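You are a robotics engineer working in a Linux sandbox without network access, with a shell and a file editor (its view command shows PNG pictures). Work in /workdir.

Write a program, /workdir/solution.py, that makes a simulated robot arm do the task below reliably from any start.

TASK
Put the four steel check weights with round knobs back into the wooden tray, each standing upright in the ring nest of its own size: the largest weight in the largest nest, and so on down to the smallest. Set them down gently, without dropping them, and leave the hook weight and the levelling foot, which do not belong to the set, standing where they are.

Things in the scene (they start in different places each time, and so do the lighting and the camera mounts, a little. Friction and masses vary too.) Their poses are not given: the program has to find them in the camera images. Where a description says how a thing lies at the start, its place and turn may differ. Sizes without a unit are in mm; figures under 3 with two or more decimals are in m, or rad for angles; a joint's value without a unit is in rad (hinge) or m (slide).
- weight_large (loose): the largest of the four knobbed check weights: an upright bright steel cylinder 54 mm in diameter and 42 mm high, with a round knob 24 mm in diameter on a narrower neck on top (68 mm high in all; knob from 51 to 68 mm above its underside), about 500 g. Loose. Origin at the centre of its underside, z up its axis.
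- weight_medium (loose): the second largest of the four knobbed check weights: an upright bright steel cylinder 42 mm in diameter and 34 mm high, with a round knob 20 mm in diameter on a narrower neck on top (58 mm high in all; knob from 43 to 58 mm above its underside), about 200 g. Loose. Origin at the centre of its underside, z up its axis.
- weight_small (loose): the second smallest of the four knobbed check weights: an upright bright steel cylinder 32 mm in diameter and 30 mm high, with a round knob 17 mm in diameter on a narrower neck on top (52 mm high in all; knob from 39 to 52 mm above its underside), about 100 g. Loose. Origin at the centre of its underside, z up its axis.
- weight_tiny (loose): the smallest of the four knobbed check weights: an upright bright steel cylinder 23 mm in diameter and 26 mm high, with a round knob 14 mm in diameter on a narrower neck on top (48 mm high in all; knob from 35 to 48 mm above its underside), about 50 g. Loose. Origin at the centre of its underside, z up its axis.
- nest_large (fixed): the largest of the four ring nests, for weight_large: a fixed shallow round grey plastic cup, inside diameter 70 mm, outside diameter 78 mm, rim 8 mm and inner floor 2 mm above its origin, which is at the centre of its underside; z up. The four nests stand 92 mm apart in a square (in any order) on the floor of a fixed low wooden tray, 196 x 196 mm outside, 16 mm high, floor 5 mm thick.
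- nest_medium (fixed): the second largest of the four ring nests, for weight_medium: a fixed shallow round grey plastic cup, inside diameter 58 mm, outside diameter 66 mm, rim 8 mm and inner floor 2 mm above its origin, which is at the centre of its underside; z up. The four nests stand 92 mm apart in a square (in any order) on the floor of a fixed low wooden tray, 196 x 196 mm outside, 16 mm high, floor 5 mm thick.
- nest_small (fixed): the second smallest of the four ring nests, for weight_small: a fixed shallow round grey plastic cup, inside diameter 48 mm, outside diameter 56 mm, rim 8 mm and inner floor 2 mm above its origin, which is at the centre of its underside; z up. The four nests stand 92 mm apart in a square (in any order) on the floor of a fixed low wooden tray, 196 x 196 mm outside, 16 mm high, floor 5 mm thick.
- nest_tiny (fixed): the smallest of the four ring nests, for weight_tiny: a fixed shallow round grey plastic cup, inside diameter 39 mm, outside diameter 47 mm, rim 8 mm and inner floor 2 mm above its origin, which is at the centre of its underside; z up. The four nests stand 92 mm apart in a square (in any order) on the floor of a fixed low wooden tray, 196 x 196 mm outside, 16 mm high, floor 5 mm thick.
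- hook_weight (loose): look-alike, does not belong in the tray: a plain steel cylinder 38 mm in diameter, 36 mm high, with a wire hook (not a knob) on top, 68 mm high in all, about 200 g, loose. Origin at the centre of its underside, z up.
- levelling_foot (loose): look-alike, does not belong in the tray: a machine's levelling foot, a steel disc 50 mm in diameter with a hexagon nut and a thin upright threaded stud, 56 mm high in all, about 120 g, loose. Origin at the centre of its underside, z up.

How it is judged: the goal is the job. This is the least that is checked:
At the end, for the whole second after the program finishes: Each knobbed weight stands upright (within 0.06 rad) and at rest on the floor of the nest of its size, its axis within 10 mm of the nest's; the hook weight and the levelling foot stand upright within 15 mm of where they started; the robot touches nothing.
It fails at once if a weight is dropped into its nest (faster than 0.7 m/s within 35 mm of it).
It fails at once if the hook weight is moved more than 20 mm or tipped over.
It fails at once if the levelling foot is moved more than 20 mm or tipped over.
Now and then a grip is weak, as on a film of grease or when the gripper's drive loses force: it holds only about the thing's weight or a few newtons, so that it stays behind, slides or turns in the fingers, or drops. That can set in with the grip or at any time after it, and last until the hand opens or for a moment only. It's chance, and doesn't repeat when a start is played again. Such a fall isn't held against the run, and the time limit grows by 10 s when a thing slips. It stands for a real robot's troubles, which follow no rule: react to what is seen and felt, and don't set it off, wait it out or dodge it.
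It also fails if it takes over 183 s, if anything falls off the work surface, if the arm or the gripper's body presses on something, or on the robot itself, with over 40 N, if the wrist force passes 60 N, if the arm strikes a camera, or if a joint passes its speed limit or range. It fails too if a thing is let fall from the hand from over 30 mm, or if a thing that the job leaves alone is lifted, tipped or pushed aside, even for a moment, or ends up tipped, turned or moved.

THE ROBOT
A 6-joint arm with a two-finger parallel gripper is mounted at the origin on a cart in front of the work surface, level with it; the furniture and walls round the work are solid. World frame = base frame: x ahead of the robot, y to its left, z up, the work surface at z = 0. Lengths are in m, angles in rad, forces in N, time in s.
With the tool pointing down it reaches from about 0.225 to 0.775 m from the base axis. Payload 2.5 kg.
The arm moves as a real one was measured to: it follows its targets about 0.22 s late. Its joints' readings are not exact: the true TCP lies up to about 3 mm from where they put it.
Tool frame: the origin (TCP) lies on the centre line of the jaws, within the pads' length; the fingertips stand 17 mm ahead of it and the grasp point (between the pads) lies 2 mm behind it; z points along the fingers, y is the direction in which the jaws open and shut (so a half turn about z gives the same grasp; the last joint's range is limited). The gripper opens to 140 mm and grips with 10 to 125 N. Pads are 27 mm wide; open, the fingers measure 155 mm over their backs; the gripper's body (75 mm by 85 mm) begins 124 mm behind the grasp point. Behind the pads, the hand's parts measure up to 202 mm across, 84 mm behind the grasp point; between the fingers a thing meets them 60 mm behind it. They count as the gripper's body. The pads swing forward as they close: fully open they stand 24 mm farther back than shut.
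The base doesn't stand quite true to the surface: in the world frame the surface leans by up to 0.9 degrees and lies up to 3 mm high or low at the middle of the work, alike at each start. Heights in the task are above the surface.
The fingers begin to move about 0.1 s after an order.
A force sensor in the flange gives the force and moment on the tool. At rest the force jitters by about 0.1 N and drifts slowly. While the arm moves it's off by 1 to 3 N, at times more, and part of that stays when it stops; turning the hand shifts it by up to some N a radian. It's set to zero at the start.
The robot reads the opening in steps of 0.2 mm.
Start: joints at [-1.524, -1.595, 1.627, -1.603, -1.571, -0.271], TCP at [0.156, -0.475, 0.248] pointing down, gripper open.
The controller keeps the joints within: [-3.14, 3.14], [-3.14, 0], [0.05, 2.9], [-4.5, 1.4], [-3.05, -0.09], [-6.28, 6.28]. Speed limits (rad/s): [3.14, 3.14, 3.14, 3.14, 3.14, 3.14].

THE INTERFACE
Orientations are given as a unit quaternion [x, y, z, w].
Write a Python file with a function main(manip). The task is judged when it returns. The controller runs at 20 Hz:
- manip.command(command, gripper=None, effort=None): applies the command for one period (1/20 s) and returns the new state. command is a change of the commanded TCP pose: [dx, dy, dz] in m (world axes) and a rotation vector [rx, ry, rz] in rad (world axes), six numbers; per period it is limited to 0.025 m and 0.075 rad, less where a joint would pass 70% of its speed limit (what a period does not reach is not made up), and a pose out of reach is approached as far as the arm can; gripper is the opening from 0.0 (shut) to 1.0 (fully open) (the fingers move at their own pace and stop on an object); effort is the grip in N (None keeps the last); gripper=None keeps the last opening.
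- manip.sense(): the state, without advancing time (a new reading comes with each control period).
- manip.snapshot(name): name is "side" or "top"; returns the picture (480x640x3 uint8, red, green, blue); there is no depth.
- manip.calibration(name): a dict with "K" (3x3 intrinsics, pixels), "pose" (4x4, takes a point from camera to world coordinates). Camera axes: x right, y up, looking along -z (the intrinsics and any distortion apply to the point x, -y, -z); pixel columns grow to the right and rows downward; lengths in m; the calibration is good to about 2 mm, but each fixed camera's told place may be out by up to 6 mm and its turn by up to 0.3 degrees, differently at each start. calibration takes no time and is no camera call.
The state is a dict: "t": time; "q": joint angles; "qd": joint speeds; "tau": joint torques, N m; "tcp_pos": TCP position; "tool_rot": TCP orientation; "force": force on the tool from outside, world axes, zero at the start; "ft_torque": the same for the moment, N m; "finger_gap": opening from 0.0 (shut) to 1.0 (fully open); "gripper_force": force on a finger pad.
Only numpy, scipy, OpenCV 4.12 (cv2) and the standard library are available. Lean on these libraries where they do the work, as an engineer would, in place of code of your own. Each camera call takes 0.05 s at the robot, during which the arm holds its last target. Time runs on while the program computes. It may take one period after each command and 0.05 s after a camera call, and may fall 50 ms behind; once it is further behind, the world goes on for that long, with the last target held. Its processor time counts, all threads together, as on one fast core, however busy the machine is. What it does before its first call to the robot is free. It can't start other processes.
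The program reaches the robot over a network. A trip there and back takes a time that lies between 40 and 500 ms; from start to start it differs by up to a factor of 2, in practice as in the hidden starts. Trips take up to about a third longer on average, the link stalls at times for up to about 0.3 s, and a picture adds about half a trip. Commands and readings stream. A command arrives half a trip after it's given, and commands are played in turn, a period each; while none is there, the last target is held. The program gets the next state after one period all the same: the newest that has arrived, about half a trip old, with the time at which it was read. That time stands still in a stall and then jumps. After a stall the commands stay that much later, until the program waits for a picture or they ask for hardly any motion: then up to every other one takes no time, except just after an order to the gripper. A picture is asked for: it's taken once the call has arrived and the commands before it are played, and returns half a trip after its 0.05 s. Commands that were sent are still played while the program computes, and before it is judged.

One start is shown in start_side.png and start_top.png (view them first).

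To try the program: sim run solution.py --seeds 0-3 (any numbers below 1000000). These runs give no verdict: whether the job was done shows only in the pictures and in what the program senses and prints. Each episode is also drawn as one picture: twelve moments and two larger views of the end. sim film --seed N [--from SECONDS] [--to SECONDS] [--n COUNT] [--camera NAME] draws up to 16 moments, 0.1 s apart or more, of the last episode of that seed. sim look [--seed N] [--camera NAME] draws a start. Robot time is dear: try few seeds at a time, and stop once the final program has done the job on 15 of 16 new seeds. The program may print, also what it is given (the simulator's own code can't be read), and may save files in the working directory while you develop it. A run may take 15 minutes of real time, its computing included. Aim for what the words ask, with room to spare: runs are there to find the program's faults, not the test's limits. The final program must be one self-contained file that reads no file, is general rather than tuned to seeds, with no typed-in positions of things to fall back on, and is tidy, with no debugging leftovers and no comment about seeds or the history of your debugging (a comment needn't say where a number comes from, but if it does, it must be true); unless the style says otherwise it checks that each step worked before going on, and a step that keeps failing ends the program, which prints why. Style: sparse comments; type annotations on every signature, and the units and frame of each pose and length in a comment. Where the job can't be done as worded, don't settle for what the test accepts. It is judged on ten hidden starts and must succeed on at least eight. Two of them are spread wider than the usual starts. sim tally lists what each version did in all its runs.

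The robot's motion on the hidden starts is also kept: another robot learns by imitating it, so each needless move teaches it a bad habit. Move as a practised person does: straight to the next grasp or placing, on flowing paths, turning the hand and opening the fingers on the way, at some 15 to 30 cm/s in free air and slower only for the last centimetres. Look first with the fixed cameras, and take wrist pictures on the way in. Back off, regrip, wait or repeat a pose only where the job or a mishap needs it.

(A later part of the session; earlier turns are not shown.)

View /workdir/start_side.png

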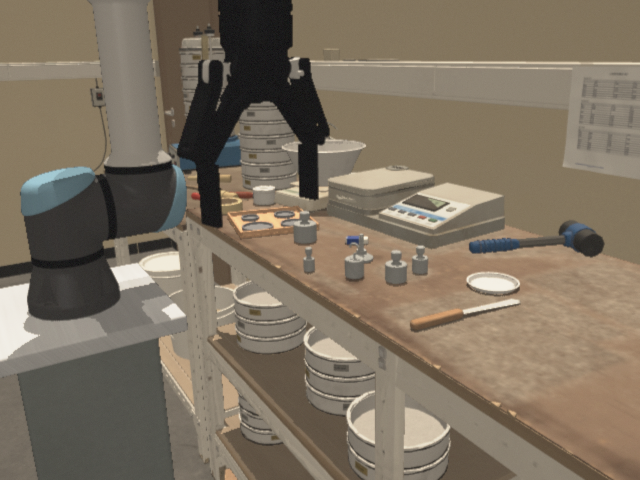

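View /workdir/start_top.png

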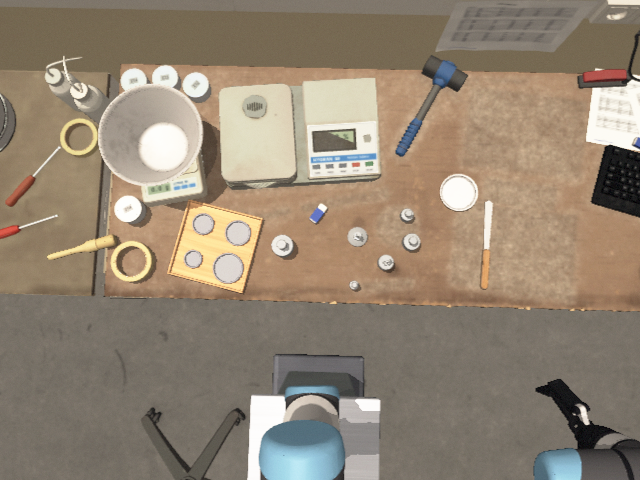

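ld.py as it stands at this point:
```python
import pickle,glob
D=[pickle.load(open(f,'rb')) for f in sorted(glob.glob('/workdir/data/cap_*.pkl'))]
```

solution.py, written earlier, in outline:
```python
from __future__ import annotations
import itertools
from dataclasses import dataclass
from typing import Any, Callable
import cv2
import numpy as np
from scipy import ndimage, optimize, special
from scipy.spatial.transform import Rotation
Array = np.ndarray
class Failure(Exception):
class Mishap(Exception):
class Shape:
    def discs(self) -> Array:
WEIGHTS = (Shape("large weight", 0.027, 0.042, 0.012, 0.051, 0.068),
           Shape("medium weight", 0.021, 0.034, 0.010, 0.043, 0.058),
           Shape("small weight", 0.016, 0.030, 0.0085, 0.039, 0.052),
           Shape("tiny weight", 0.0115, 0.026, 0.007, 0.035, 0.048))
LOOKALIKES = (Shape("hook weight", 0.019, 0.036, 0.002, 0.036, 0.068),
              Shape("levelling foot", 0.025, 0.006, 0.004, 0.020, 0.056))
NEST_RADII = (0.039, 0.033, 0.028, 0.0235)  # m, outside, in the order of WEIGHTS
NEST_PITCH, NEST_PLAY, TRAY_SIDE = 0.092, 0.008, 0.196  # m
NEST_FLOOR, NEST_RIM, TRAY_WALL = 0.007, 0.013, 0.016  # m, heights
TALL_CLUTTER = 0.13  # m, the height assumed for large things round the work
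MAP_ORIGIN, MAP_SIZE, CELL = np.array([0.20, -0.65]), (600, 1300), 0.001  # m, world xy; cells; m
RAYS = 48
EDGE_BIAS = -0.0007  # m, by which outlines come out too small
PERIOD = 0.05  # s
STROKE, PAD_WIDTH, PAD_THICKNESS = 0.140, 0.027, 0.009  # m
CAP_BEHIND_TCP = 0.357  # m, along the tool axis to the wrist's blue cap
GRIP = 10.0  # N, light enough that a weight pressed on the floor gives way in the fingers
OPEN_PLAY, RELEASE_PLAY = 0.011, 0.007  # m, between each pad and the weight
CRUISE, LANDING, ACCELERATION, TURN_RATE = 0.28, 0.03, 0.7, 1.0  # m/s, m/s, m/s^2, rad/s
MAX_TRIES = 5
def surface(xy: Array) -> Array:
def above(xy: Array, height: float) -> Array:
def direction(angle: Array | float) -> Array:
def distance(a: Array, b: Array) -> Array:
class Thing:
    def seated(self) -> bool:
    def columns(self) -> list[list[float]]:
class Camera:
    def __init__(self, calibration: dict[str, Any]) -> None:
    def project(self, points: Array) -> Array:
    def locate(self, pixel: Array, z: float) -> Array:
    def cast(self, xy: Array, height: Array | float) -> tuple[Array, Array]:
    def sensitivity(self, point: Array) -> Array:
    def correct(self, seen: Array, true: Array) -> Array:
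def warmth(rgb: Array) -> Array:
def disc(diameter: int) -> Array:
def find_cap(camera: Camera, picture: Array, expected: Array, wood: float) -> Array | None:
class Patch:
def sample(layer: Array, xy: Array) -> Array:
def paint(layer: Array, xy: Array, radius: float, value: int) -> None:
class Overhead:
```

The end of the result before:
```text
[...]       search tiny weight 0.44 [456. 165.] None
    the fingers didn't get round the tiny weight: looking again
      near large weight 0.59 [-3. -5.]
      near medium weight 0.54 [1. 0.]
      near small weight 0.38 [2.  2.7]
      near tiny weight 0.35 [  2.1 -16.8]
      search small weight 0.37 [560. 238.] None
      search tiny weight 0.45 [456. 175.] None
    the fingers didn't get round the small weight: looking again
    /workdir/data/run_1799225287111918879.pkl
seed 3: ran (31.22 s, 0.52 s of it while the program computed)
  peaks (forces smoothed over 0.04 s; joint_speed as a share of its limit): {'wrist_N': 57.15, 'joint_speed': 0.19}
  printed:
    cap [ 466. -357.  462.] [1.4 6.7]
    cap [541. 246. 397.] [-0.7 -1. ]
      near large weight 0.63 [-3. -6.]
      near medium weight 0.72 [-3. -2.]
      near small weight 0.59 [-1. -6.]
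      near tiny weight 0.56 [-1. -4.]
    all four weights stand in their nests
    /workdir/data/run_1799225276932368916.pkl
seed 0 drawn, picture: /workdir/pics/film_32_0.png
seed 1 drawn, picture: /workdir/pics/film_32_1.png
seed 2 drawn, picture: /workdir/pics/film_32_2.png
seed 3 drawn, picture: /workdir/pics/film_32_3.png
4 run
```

```bash
cd /workdir; cat > rl.py <<'E'
import pickle,glob,sys,numpy as np,cv2
np.set_printoptions(precision=1,suppress=True,linewidth=200)
def load(key):return pickle.load(open(glob.glob('/workdir/data/run_*%s*.pkl'%key)[0],'rb'))
def show(L,a,b,k=1):
    cmd=np.array([0.15624405,-0.47496969,0.24819886])+np.cumsum([s['c'][:3] for s in L],0)
    for i in range(a,min(b,len(L)),k):s=L[i];print(i,'%.2f'%s['t'],cmd[i]*1e3,(s['tcp_pos']-cmd[i])*1e3,s['g'] and round(s['g']*140),'gap %.1f gf %.1f'%(s['finger_gap']*140,s['gripper_force']),s['force'])
E
python3 - <<'E'
from rl import *
L,pics,ev,cal=load('276932368916');print(ev)
i=int(np.argmax([s['force'][2] for s in L]));j=max(e[1] for e in ev if e[0]=='grip' and e[1]<i);show(L,j,i-20,3);show(L,i-20,i+14)
L,pics,ev,cal=load('287111918879');print(ev)
i=[e[1] for e in ev if e[0]=='after_slip'][0];show(L,i-30,i+90,2)
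cv2.imwrite('pics/z.png',np.hstack([cv2.resize(p[0][190:310,160:300],None,fx=6,fy=6,interpolation=cv2.INTER_CUBIC) for p in pics[3:5]])[...,::-1])
E
```

View /workdir/pics/z.png

```text
[('pick', 0, 0.6917), ('grip', 60, 4.05), ('carry', 78, 4.9667), ('release', 161, 9.475), ('pick', 162, 9.5417), ('grip', 200, 11.45), ('carry', 218, 12.3417), ('release', 260, 14.45), ('pick', 268, 14.8333), ('grip', 312, 17.0583), ('carry', 332, 18.05), ('release', 386, 20.7583), ('pick', 393, 21.1083), ('grip', 443, 23.5917), ('carry', 461, 24.5083), ('release', 520, 27.45), ('look_again', 527, 27.8083)]
443 23.64 [ 476.7 -205.5   30.3] [ 0.4  3.9 47.9] None gap 76.0 gf 0.0 [-2.1  0.1 -0.4]
446 23.79 [ 476.7 -205.5   30.3] [ 0.3  1.  21.8] None gap 76.0 gf 0.0 [-2.1  0.3 -1.3]
449 23.94 [ 476.7 -205.5   30.3] [0.  0.3 7.2] None gap 76.0 gf 0.0 [-2.   1.  -0.3]
452 24.05 [ 476.7 -205.5   30.3] [0.  0.1 2.9] 0.0 gap 76.0 gf 0.0 [-1.4  0.  -0.2]
455 24.23 [ 476.7 -205.5   30.3] [-0.   0.   0.6] None gap 76.0 gf 0.0 [-2.5  0.4 -0.3]
458 24.40 [ 476.7 -205.5   30.3] [-0.   0.   0.1] None gap 71.9 gf 0.0 [-2.5  0.4 -0.3]
461 24.56 [ 476.7 -205.5   30.5] [ 0.2 -0.2 -0. ] None gap 53.3 gf 12.3 [-2.2 -0.1  2.8]
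464 24.71 [ 476.7 -205.3   38.5] [ 0.2 -0.4 -8.1] None gap 53.3 gf 12.3 [-2.  -0.9  1.1]
467 24.83 [ 476.3 -199.6   55.2] [  0.5  -6.1 -24.8] None gap 53.3 gf 12.2 [-1.9 -0.9  0.4]
470 25.01 [ 475.  -178.5   67.6] [  1.6 -26.8 -34.7] None gap 53.3 gf 11.4 [-2.2 -0.3 -1.7]
473 25.13 [ 472.7 -141.8   77.4] [  3.9 -62.5 -36.4] None gap 53.3 gf 10.1 [-2.  -0.9 -2.4]
476 25.25 [ 470.1 -101.1   85.4] [  6.3 -97.9 -34.1] None gap 53.0 gf 10.1 [-1.3 -1.6 -2. ]
479 25.41 [467.5 -60.3  92.7] [   7.7 -118.8  -28.7] None gap 52.5 gf 12.1 [-1.9  0.6 -4.4]
482 25.57 [464.9 -19.5  99.7] [   8.6 -127.7  -25.1] None gap 52.5 gf 12.1 [-2.4 -1.1 -4.1]
485 25.75 [462.3  21.4 106.4] [   8.8 -125.2  -22.2] None gap 52.5 gf 12.1 [-2.2  0.4 -5. ]
488 25.89 [459.7  62.3 112.6] [   9.2 -128.5  -21.3] None gap 52.5 gf 12.1 [-2.3 -0.2 -4.4]
491 26.05 [457.1 103.4 117.8] [   9.1 -126.8  -19.2] None gap 52.5 gf 12.1 [-1.5 -0.4 -6. ]
494 26.20 [454.5 144.7 121.4] [   9.2 -127.4  -16.1] None gap 52.5 gf 12.1 [-1.9  0.4 -5.4]
497 26.35 [451.9 185.8 121. ] [   9.2 -127.6   -9.6] None gap 52.5 gf 12.1 [-1.6 -0.4 -5. ]
500 26.48 [449.8 218.3 112.6] [   9.1 -126.     3.2] None gap 52.5 gf 12.1 [-1.7 -0.2 -4.9]
502 26.59 [449.  230.7 102.1] [   7.9 -106.5   16.8] None gap 52.5 gf 12.1 [-1.8 -1.2 -4.2]
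503 26.64 [448.8 234.8  95. ] [  7.3 -96.9  24.8] None gap 52.5 gf 12.1 [-2.1 -0.3 -4.9]
504 26.70 [448.6 237.8  86.2] [  6.5 -84.   34. ] None gap 52.5 gf 12.1 [-2.4 -0.2 -3.9]
505 26.76 [448.5 239.7  76.6] [  5.6 -70.4  43.2] None gap 52.5 gf 12.1 [-1.3  0.3 -4.6]
506 26.80 [448.4 240.7  67.1] [  5.  -60.9  51.8] None gap 52.5 gf 12.1 [-1.2  0.4 -4.3]
507 26.84 [448.4 241.1  59.1] [  4.3 -51.6  58.4] None gap 52.5 gf 12.1 [-2.2  0.6 -3.9]
508 26.90 [448.4 241.2  52.7] [  3.4 -39.5  61.7] None gap 52.5 gf 12.1 [-2.1  0.7 -4.8]
509 26.96 [448.4 241.3  48.1] [  2.6 -29.3  62. ] None gap 52.5 gf 12.1 [-1.8  0.7 -4.4]
510 27.01 [448.4 241.3  45. ] [  2.  -22.   60.2] None gap 52.5 gf 12.1 [-2.1  0.6 -3.9]
511 27.04 [448.4 241.3  43. ] [  1.7 -17.9  58.2] None gap 52.5 gf 12.1 [-2.   0.3 -3.8]
512 27.10 [448.4 241.3  41.5] [  1.3 -12.   51.7] None gap 52.5 gf 12.1 [-1.6  0.9 -4.7]
513 27.15 [448.4 241.3  40.4] [ 1.  -8.3 45.2] None gap 52.5 gf 12.1 [-2.1  0.3 -4.6]
514 27.19 [448.4 241.3  39.5] [ 0.7 -6.  39.5] None gap 52.5 gf 12.1 [-2.5  0.5 -5.2]
515 27.24 [448.4 241.3  39. ] [ 0.5 -4.  32.3] None gap 52.5 gf 12.1 [-2.5  1.4 -5.6]
516 27.29 [448.4 241.3  38.7] [ 0.2 -2.7 25.5] None gap 52.5 gf 12.1 [-2.2  0.9 -5.7]
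517 27.32 [448.4 241.3  38.7] [ 0.2 -2.2 22.4] None gap 52.5 gf 14.3 [-8.  -3.9 24.7]
518 27.37 [448.5 240.2  50. ] [ 1.3 -0.9  7.3] None gap 52.5 gf 18.3 [ -7.5 -11.1  38.1]
519 27.45 [448.5 239.1  61.2] [ 2.5  0.6 -9.1] None gap 52.7 gf 22.5 [ -6.  -12.7  46.2]
520 27.51 [448.5 239.1  61.2] [  3.    0.8 -11.9] 68 gap 52.7 gf 24.5 [ -5.4 -14.2  50.9]
521 27.54 [448.5 239.1  61.2] [  3.3   0.8 -13.1] None gap 52.7 gf 25.4 [ -5.1 -14.8  51.8]
522 27.59 [448.5 239.1  61.2] [  3.5   0.9 -14.6] None gap 52.7 gf 26.5 [ -4.2 -16.   54.4]
523 27.66 [448.5 239.1  61.2] [  3.6   0.8 -15.2] None gap 52.7 gf 25.5 [  2.  -13.8  37.9]
524 27.69 [448.5 239.1  61.2] [  2.8   1.2 -14.7] None gap 52.5 gf 23.1 [ 1.4 -0.8  5.1]
525 27.74 [448.5 239.1  61.2] [  0.2   1.2 -13.3] None gap 52.5 gf 22.3 [-2.9  0.3 -7.1]
526 27.81 [448.5 239.1  61.2] [ 0.   0.9 -8.9] None gap 64.5 gf 0.0 [-2.2 -0.8 -0.2]
527 27.86 [448.5 239.1  61.6] [ 0.2  0.7 -6.4] None gap 67.9 gf 0.0 [-1.9 -0.5 -0.2]
528 27.90 [448.5 239.1  62.7] [ 0.2  0.5 -5.8] None gap 68.0 gf 0.0 [-2.   0.3 -0.7]
529 27.95 [448.5 239.1  65.2] [ 0.2  0.3 -6.9] None gap 68.0 gf 0.0 [-2.2 -0.2 -0.6]
530 27.98 [448.5 239.1  69.3] [  0.1   0.3 -10.4] None gap 68.0 gf 0.0 [-2.1 -0.5 -0.8]
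531 28.02 [448.5 239.1  75.2] [  0.1   0.2 -15.5] None gap 68.0 gf 0.0 [-2.6 -0.1 -1. ]
532 28.11 [448.5 239.1  82.7] [  0.1   0.1 -22.2] None gap 68.0 gf 0.0 [-2.3 -0.1 -1. ]
533 28.16 [448.3 239.1  91.9] [  0.2   0.1 -31.1] None gap 68.0 gf 0.0 [-2.2  0.  -1.2]
534 28.19 [447.9 239.1 102.8] [  0.6   0.  -41.7] None gap 68.0 gf 0.0 [-2.1 -0.3 -1.1]
535 28.23 [447.1 239.1 114.4] [  1.4   0.  -52.8] None gap 68.0 gf 0.0 [-2.1 -0.5 -1.6]
Traceback (most recent call last):
  File "<stdin>", line 4, in <module>
  File "/workdir/rl.py", line 3, in load
    def load(key):return pickle.load(open(glob.glob('/workdir/data/run_*%s*.pkl'%key)[0],'rb'))
                                          ~~~~~~~~~~~~~~~~~~~~~~~~~~~~~~~~~~~~~~~~~~~^^^
IndexError: list index out of range
```

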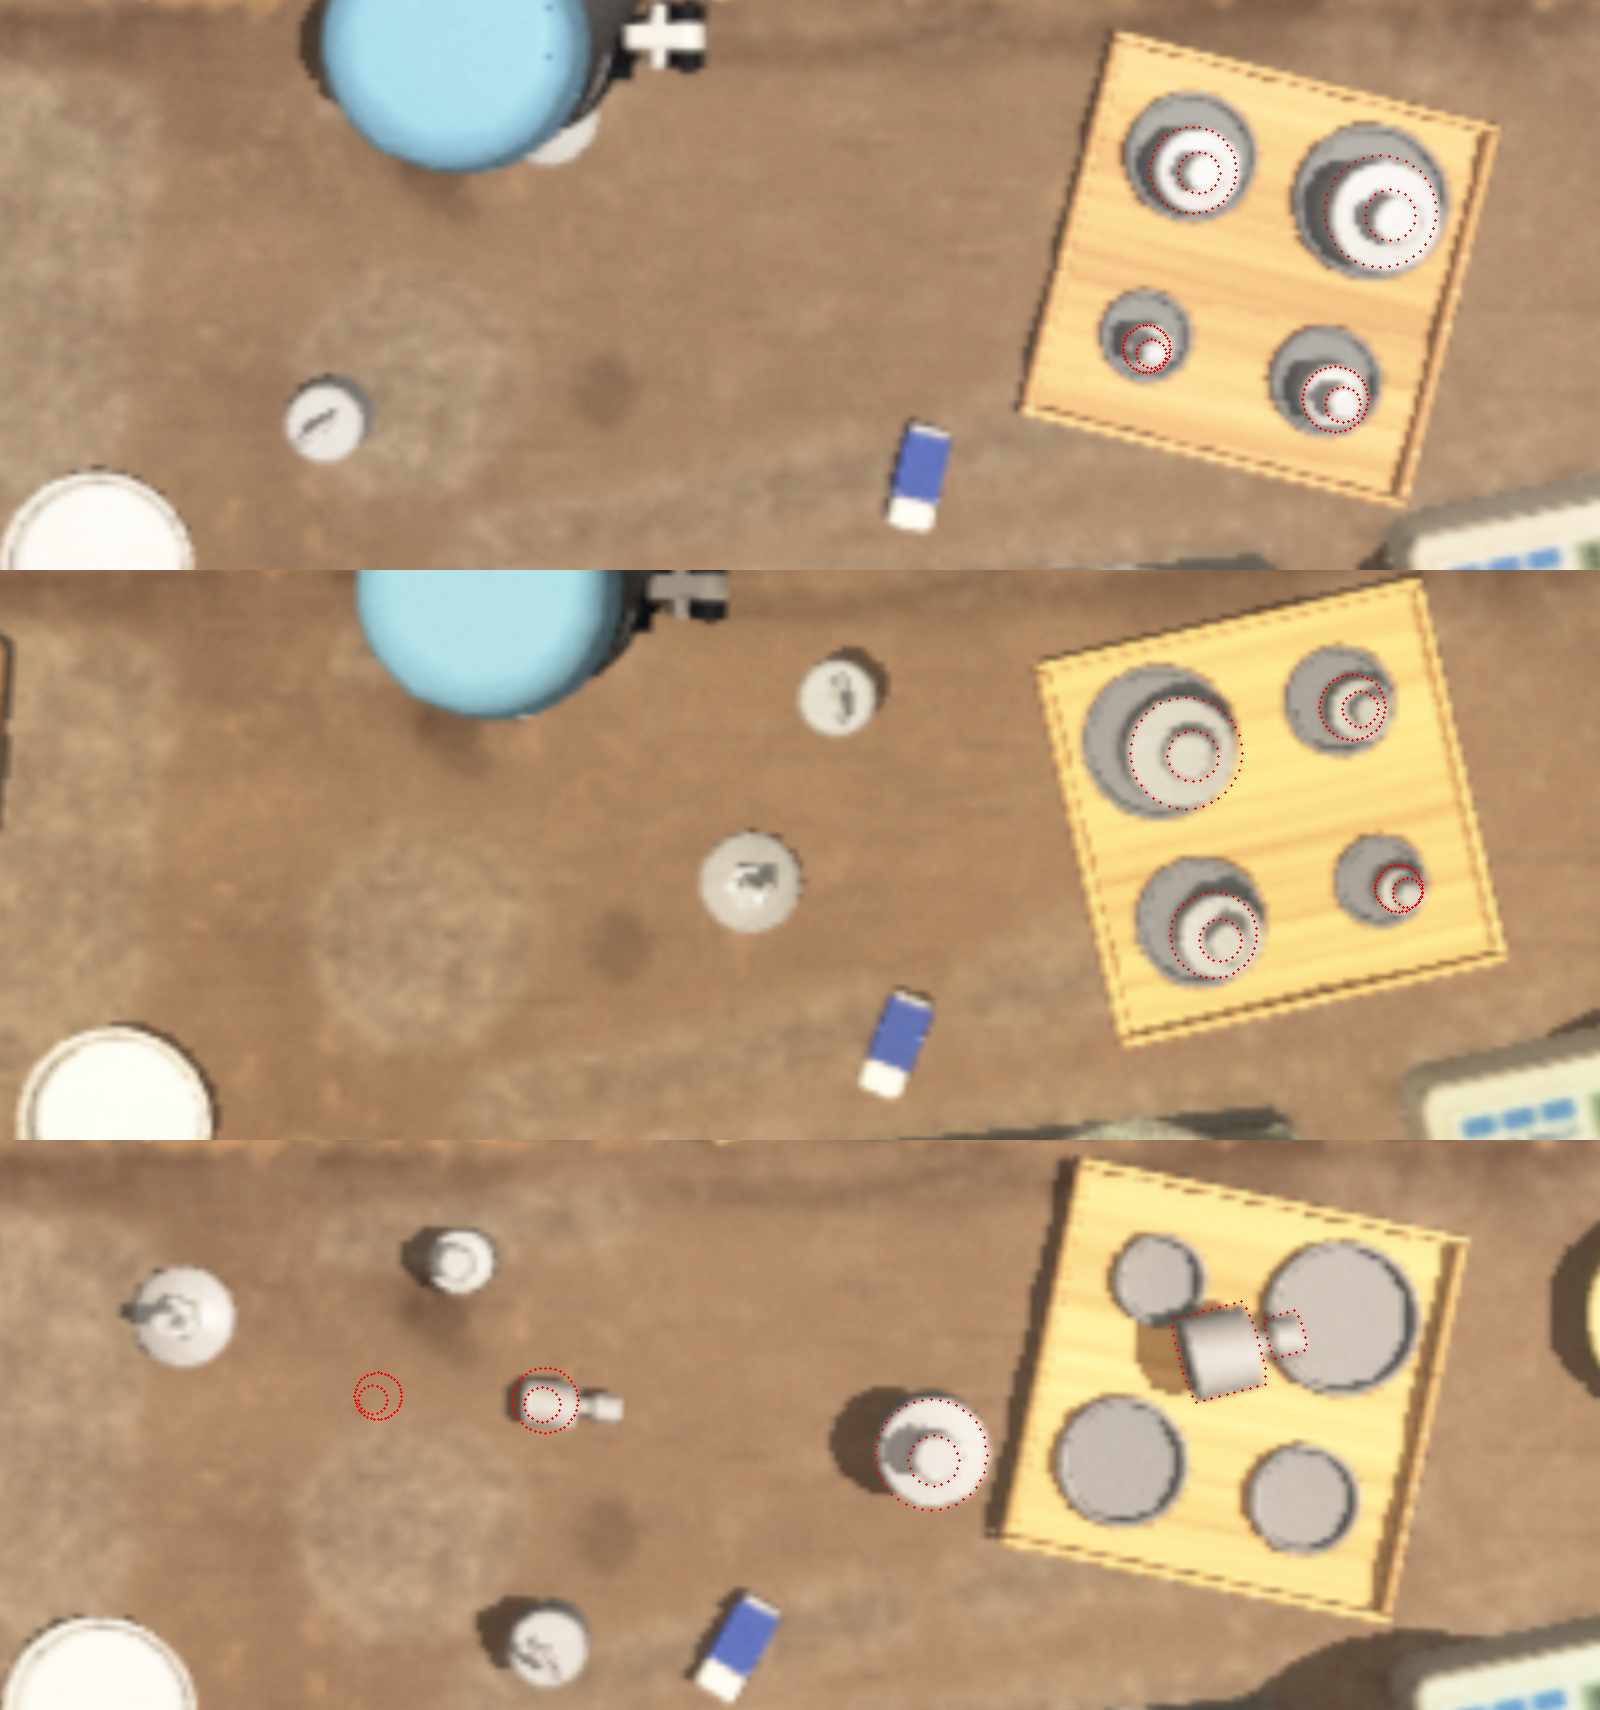

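```bash
cd /workdir; ls data | grep -v cap_; python3 - <<'E'
from rl import *
for f in sorted(glob.glob('data/run_*')):
    try:L,pics,ev,cal=pickle.load(open(f,'rb'))
    except Exception as e:print(f,e);continue
    for e,n in zip(ev,ev[1:]):
        if e[0]=='carry':
            l=L[e[1]-1:n[1]];print('gap',' '.join('%.1f'%(s['finger_gap']*140) for s in l[:40:3]),'|%.1f'%(l[-1]['finger_gap']*140));print('  gf',' '.join('%.1f'%s['gripper_force'] for s in l[:40:3]),'|%.1f'%l[-1]['gripper_force'], 'fz %.1f'%(max(s['force'][2] for s in L[n[1]-3:n[1]+6])-np.median([s['force'][2] for s in l[20:]])))
E
cat > an5.py <<'E'
import pickle,glob,numpy as np,cv2
from ld import D
from solution import *
np.set_printoptions(precision=1,suppress=True,linewidth=200)
def feat(cal,im):
    v=Overhead(Camera(cal),im);a=np.log(v.rgb.sum(2)+30);return cv2.GaussianBlur(a,(0,0),2)-cv2.GaussianBlur(a,(0,0),8)
# flat background marks: knife, dish, stains, bench edge
ref=feat(D[1]['top_cal'],D[1]['top'])
P=[(215,460,200,260),(420,520,250,350),(230,330,1080,1190),(420,470,960,1090)]
def shifts(cal,im):
    a=np.pad(feat(cal,im),20);o=[]
    for r0,r1,c0,c1 in P:
        m=cv2.matchTemplate(a[r0:r1+40,c0:c1+40],ref[r0:r1,c0:c1],cv2.TM_CCOEFF_NORMED);i,j=np.unravel_index(m.argmax(),m.shape);o.append((i-20,j-20))
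    return np.array(o,float)
mean=np.median([shifts(d['top_cal'],d['top']) for d in D],0)
def ground(cal,im):
    s=shifts(cal,im)-mean;return lambda y:s[:2].mean(0)+(s[3]-s[:2].mean(0))*(y+.38)/.75
sets=[]
for f,d in zip(sorted(glob.glob('data/exp_*')),(D[1],D[0])):
  S,L,pics=pickle.load(open(f,'rb'))
  sets.append((d['top_cal'],d['top'],[(pics[i][1],[s for s in L if s['tag']==tag][-1]['cmd']) for i,tag in enumerate(['open0','open1','open2','open3','end'])]))
S,L,first,caps,side,cal=pickle.load(open(glob.glob('data/e2_*')[0],'rb'));sets.append((cal,first,[(i,s['tcp_pos']) for i,s in caps[:-2]]))
for f in sorted(glob.glob('data/run_*')):
    L,pics,ev,cal=pickle.load(open(f,'rb'));sets.append((cal,pics[0][0],[(p,s['tcp_pos']) for p,s in pics[1:3]]))
A=[];b=[]
for cal,first,obs in sets:
    cam=Camera(cal);g=ground(cal,first);wood=Overhead(cam,first).wood
    for im,p in obs:
        e=p+[0,0,.357];seen=find_cap(cam,im,e,wood)
        if seen is None:print('none',p);continue
        r=(seen-e)[:2]*1e3;ray=e-cam.pos;t=-ray[:2]/ray[2];az=np.arctan2(p[1],p[0])-np.arcsin(.133/np.hypot(*p[:2]));u=direction(az);w=direction(az+np.pi/2)
        print(p*1e3,r,g(p[1]),r-g(p[1]),t.round(2)*100)
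        A.append(np.column_stack([u*(t@u),w*(t@w),u,w]));b.append(r-g(p[1]))
    print()
A=np.vstack(A);b=np.concatenate(b)
for M in (A,(A[:,:1]+A[:,1:2]),np.hstack([A[:,:1]+A[:,1:2],A[:,2:]])):
    x=np.linalg.lstsq(M,b,rcond=None)[0];print(x,(b-M@x).std().round(2),b.std().round(2))
E
python3 an5.py
```

```text
e2_1799224940120186401.pkl
exp_1799224693025861339.pkl
exp_1799224699689942582.pkl
run_1799225275523048060.pkl
run_1799225275649311672.pkl
run_1799225276932368916.pkl
gap 41.2 41.2 41.2 41.2 41.2 41.2 41.2 41.2 41.2 41.2 41.2 41.2 41.2 41.2 |41.2
  gf 12.2 12.2 12.2 11.8 11.8 11.8 11.8 11.8 11.8 11.8 11.8 11.8 11.8 11.8 |12.2 fz 5.4
gap 31.0 31.0 31.0 31.0 31.0 31.0 31.0 31.0 31.0 31.0 31.0 31.0 31.0 31.0 |31.0
  gf 13.2 13.3 13.2 12.9 12.9 12.9 12.9 12.9 12.9 12.9 12.9 12.9 12.9 12.9 |13.2 fz 6.5
gap 21.9 21.9 21.9 21.9 21.9 21.9 21.9 21.9 21.9 21.9 21.9 21.9 21.9 21.9 |21.9
  gf 13.6 13.0 13.0 12.9 12.9 12.9 12.9 12.9 12.9 12.9 12.9 12.9 12.9 12.9 |13.1 fz 5.7
gap 53.3 53.3 53.3 53.3 53.3 53.3 53.3 53.3 53.3 53.3 53.3 53.3 53.3 53.3 |53.3
  gf 12.4 12.4 12.4 12.4 11.8 11.8 11.8 11.8 11.8 11.8 11.8 11.8 11.8 11.8 |12.3 fz 12.7
gap 41.2 41.2 41.2 41.2 41.2 41.2 41.2 41.2 41.2 41.2 41.2 41.2 41.2 41.2 |41.2
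  gf 12.1 12.1 12.0 11.8 11.8 11.8 11.8 11.8 11.8 11.8 11.8 11.8 11.8 11.8 |12.1 fz 4.7
gap 31.0 31.0 31.0 31.0 31.0 31.0 31.0 31.0 31.0 31.0 31.0 31.0 31.0 31.0 |31.0
  gf 12.9 12.9 12.7 12.6 12.6 12.6 12.6 12.6 12.6 12.6 12.6 12.6 12.6 12.6 |12.9 fz 7.3
gap 21.9 21.9 21.9 21.9 21.9 21.9 21.9 21.9 21.9 21.9 21.9 21.9 21.9 21.9 |21.9
  gf 13.1 13.1 12.7 12.7 12.7 12.7 12.7 12.7 12.7 12.7 12.7 12.7 12.7 12.7 |13.0 fz 7.2
gap 53.3 53.3 53.3 53.3 53.3 53.3 53.3 53.3 53.3 53.3 53.3 53.3 53.3 53.3 |53.3
  gf 11.3 11.4 11.2 10.7 10.7 10.7 10.7 10.7 10.7 10.7 10.7 10.7 10.7 10.7 |11.4 fz 17.3
gap 31.0 31.0 31.0 31.0 31.0 31.0 31.0 31.0 31.0 31.0 31.0 31.0 31.0 31.0 |31.0
  gf 12.9 13.0 13.0 12.7 12.7 12.7 12.7 12.7 12.7 12.7 12.7 12.7 12.7 12.7 |13.0 fz 3.4
gap 41.2 41.2 41.2 41.2 41.2 41.2 41.2 41.2 41.2 41.2 41.2 41.2 41.2 41.2 |41.2
  gf 11.5 11.6 11.7 11.3 11.3 11.3 11.3 11.3 11.3 11.3 11.3 11.3 11.3 11.3 |11.8 fz 9.9
gap 21.9 21.9 21.9 21.9 21.9 21.9 21.9 21.9 21.9 21.9 21.9 21.9 21.9 21.9 |21.9
  gf 13.1 13.1 13.1 12.9 12.9 12.9 12.9 12.9 12.9 12.9 12.9 12.9 12.9 12.9 |13.3 fz 8.8
gap 53.3 53.3 53.3 53.3 53.3 53.2 52.5 52.5 52.5 52.5 52.5 52.5 52.5 52.5 |52.7
  gf 12.4 12.3 12.2 11.8 10.4 10.1 12.1 12.1 12.1 12.1 12.1 12.1 12.1 12.1 |22.5 fz 58.9
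[490.2 283.4  41. ] [ 4.2 -0.5] [ 4.7 -1.5] [-0.5  1. ] [11. 29.]
[467.7 193.8  40.2] [ 2.7 -0.8] [ 4.5 -1.6] [-1.8  0.7] [ 8. 20.]
[579.4 261.1  41. ] [ 4.7 -0.6] [ 4.7 -1.5] [0.  0.9] [20. 27.]
[556.8 171.7  38.5] [ 3.4 -1.1] [ 4.4 -1.6] [-1.   0.4] [18. 18.]
[ 400. -100.  200.] [1.5 0.9] [ 3.6 -1.7] [-2.1  2.5] [  1. -13.]

[475.4 178.1  41. ] [-5.5  3.6] [-3.9  5.1] [-1.5 -1.4] [ 9. 20.]
[564.9 198.7  29.5] [-5.2  4. ] [-3.9  5. ] [-1.2 -1. ] [18. 21.]
[454.9 267.9  39.2] [-4.9  3.8] [-4.   4.8] [-1. -1.] [ 7. 29.]
[544.6 288.5  40.7] [-4.1  4. ] [-4.   4.7] [-0.2 -0.7] [16. 31.]
[ 400. -100.  200.] [-5.5  6.2] [-3.8  5.9] [-1.6  0.3] [  1. -12.]

[450. -60.  25.] [1.  1.1] [5.9 0.8] [-4.8  0.3] [ 8. -5.]
[558.2  26.5  36.1] [2.5 0.2] [5.9 0.9] [-3.4 -0.7] [19.  4.]
[ 590.9 -189.9   36.1] [ 3.1 -0.5] [5.8 0.6] [-2.8 -1.1] [ 22. -18.]
[549.8 174.7 126. ] [4.3 0.3] [5.9 1.2] [-1.7 -0.9] [20. 21.]
[ 447.7 -199.3   36.1] [1.6 0.8] [5.8 0.6] [-4.2  0.3] [  7. -19.]
[ 515.4 -207.5   36.4] [ 2.3 -0.2] [5.8 0.5] [-3.6 -0.8] [ 14. -20.]

[ 455.7 -316.4  104.4] [-0.2 -2.3] [ 2.9 -1.7] [-3.1 -0.6] [  7. -36.]
[467.5 195.5  38.2] [ 2.6 -1. ] [ 4.5 -1.6] [-1.8  0.5] [ 8. 20.]

[ 537.8 -350.1  105.1] [-7.6  3.9] [-3.8  6.7] [-3.8 -2.8] [ 17. -39.]
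[572.4 195.1  39.3] [-5.2  3.9] [-3.9  5. ] [-1.3 -1.2] [19. 21.]

[ 465.7 -357.1  104.8] [-1.4 -6.7] [ 1.7 -7.2] [-3.1  0.5] [  8. -38.]
[540.7 246.1  39.8] [-0.5 -4.5] [-0.5 -6.6] [0.  2.1] [15. 27.]

[ 4.6  6.7 -2.6 -1.4] 1.13 1.59
[-2.5] 1.64 1.59
[ 6.2 -2.9 -1.3] 1.14 1.59
```

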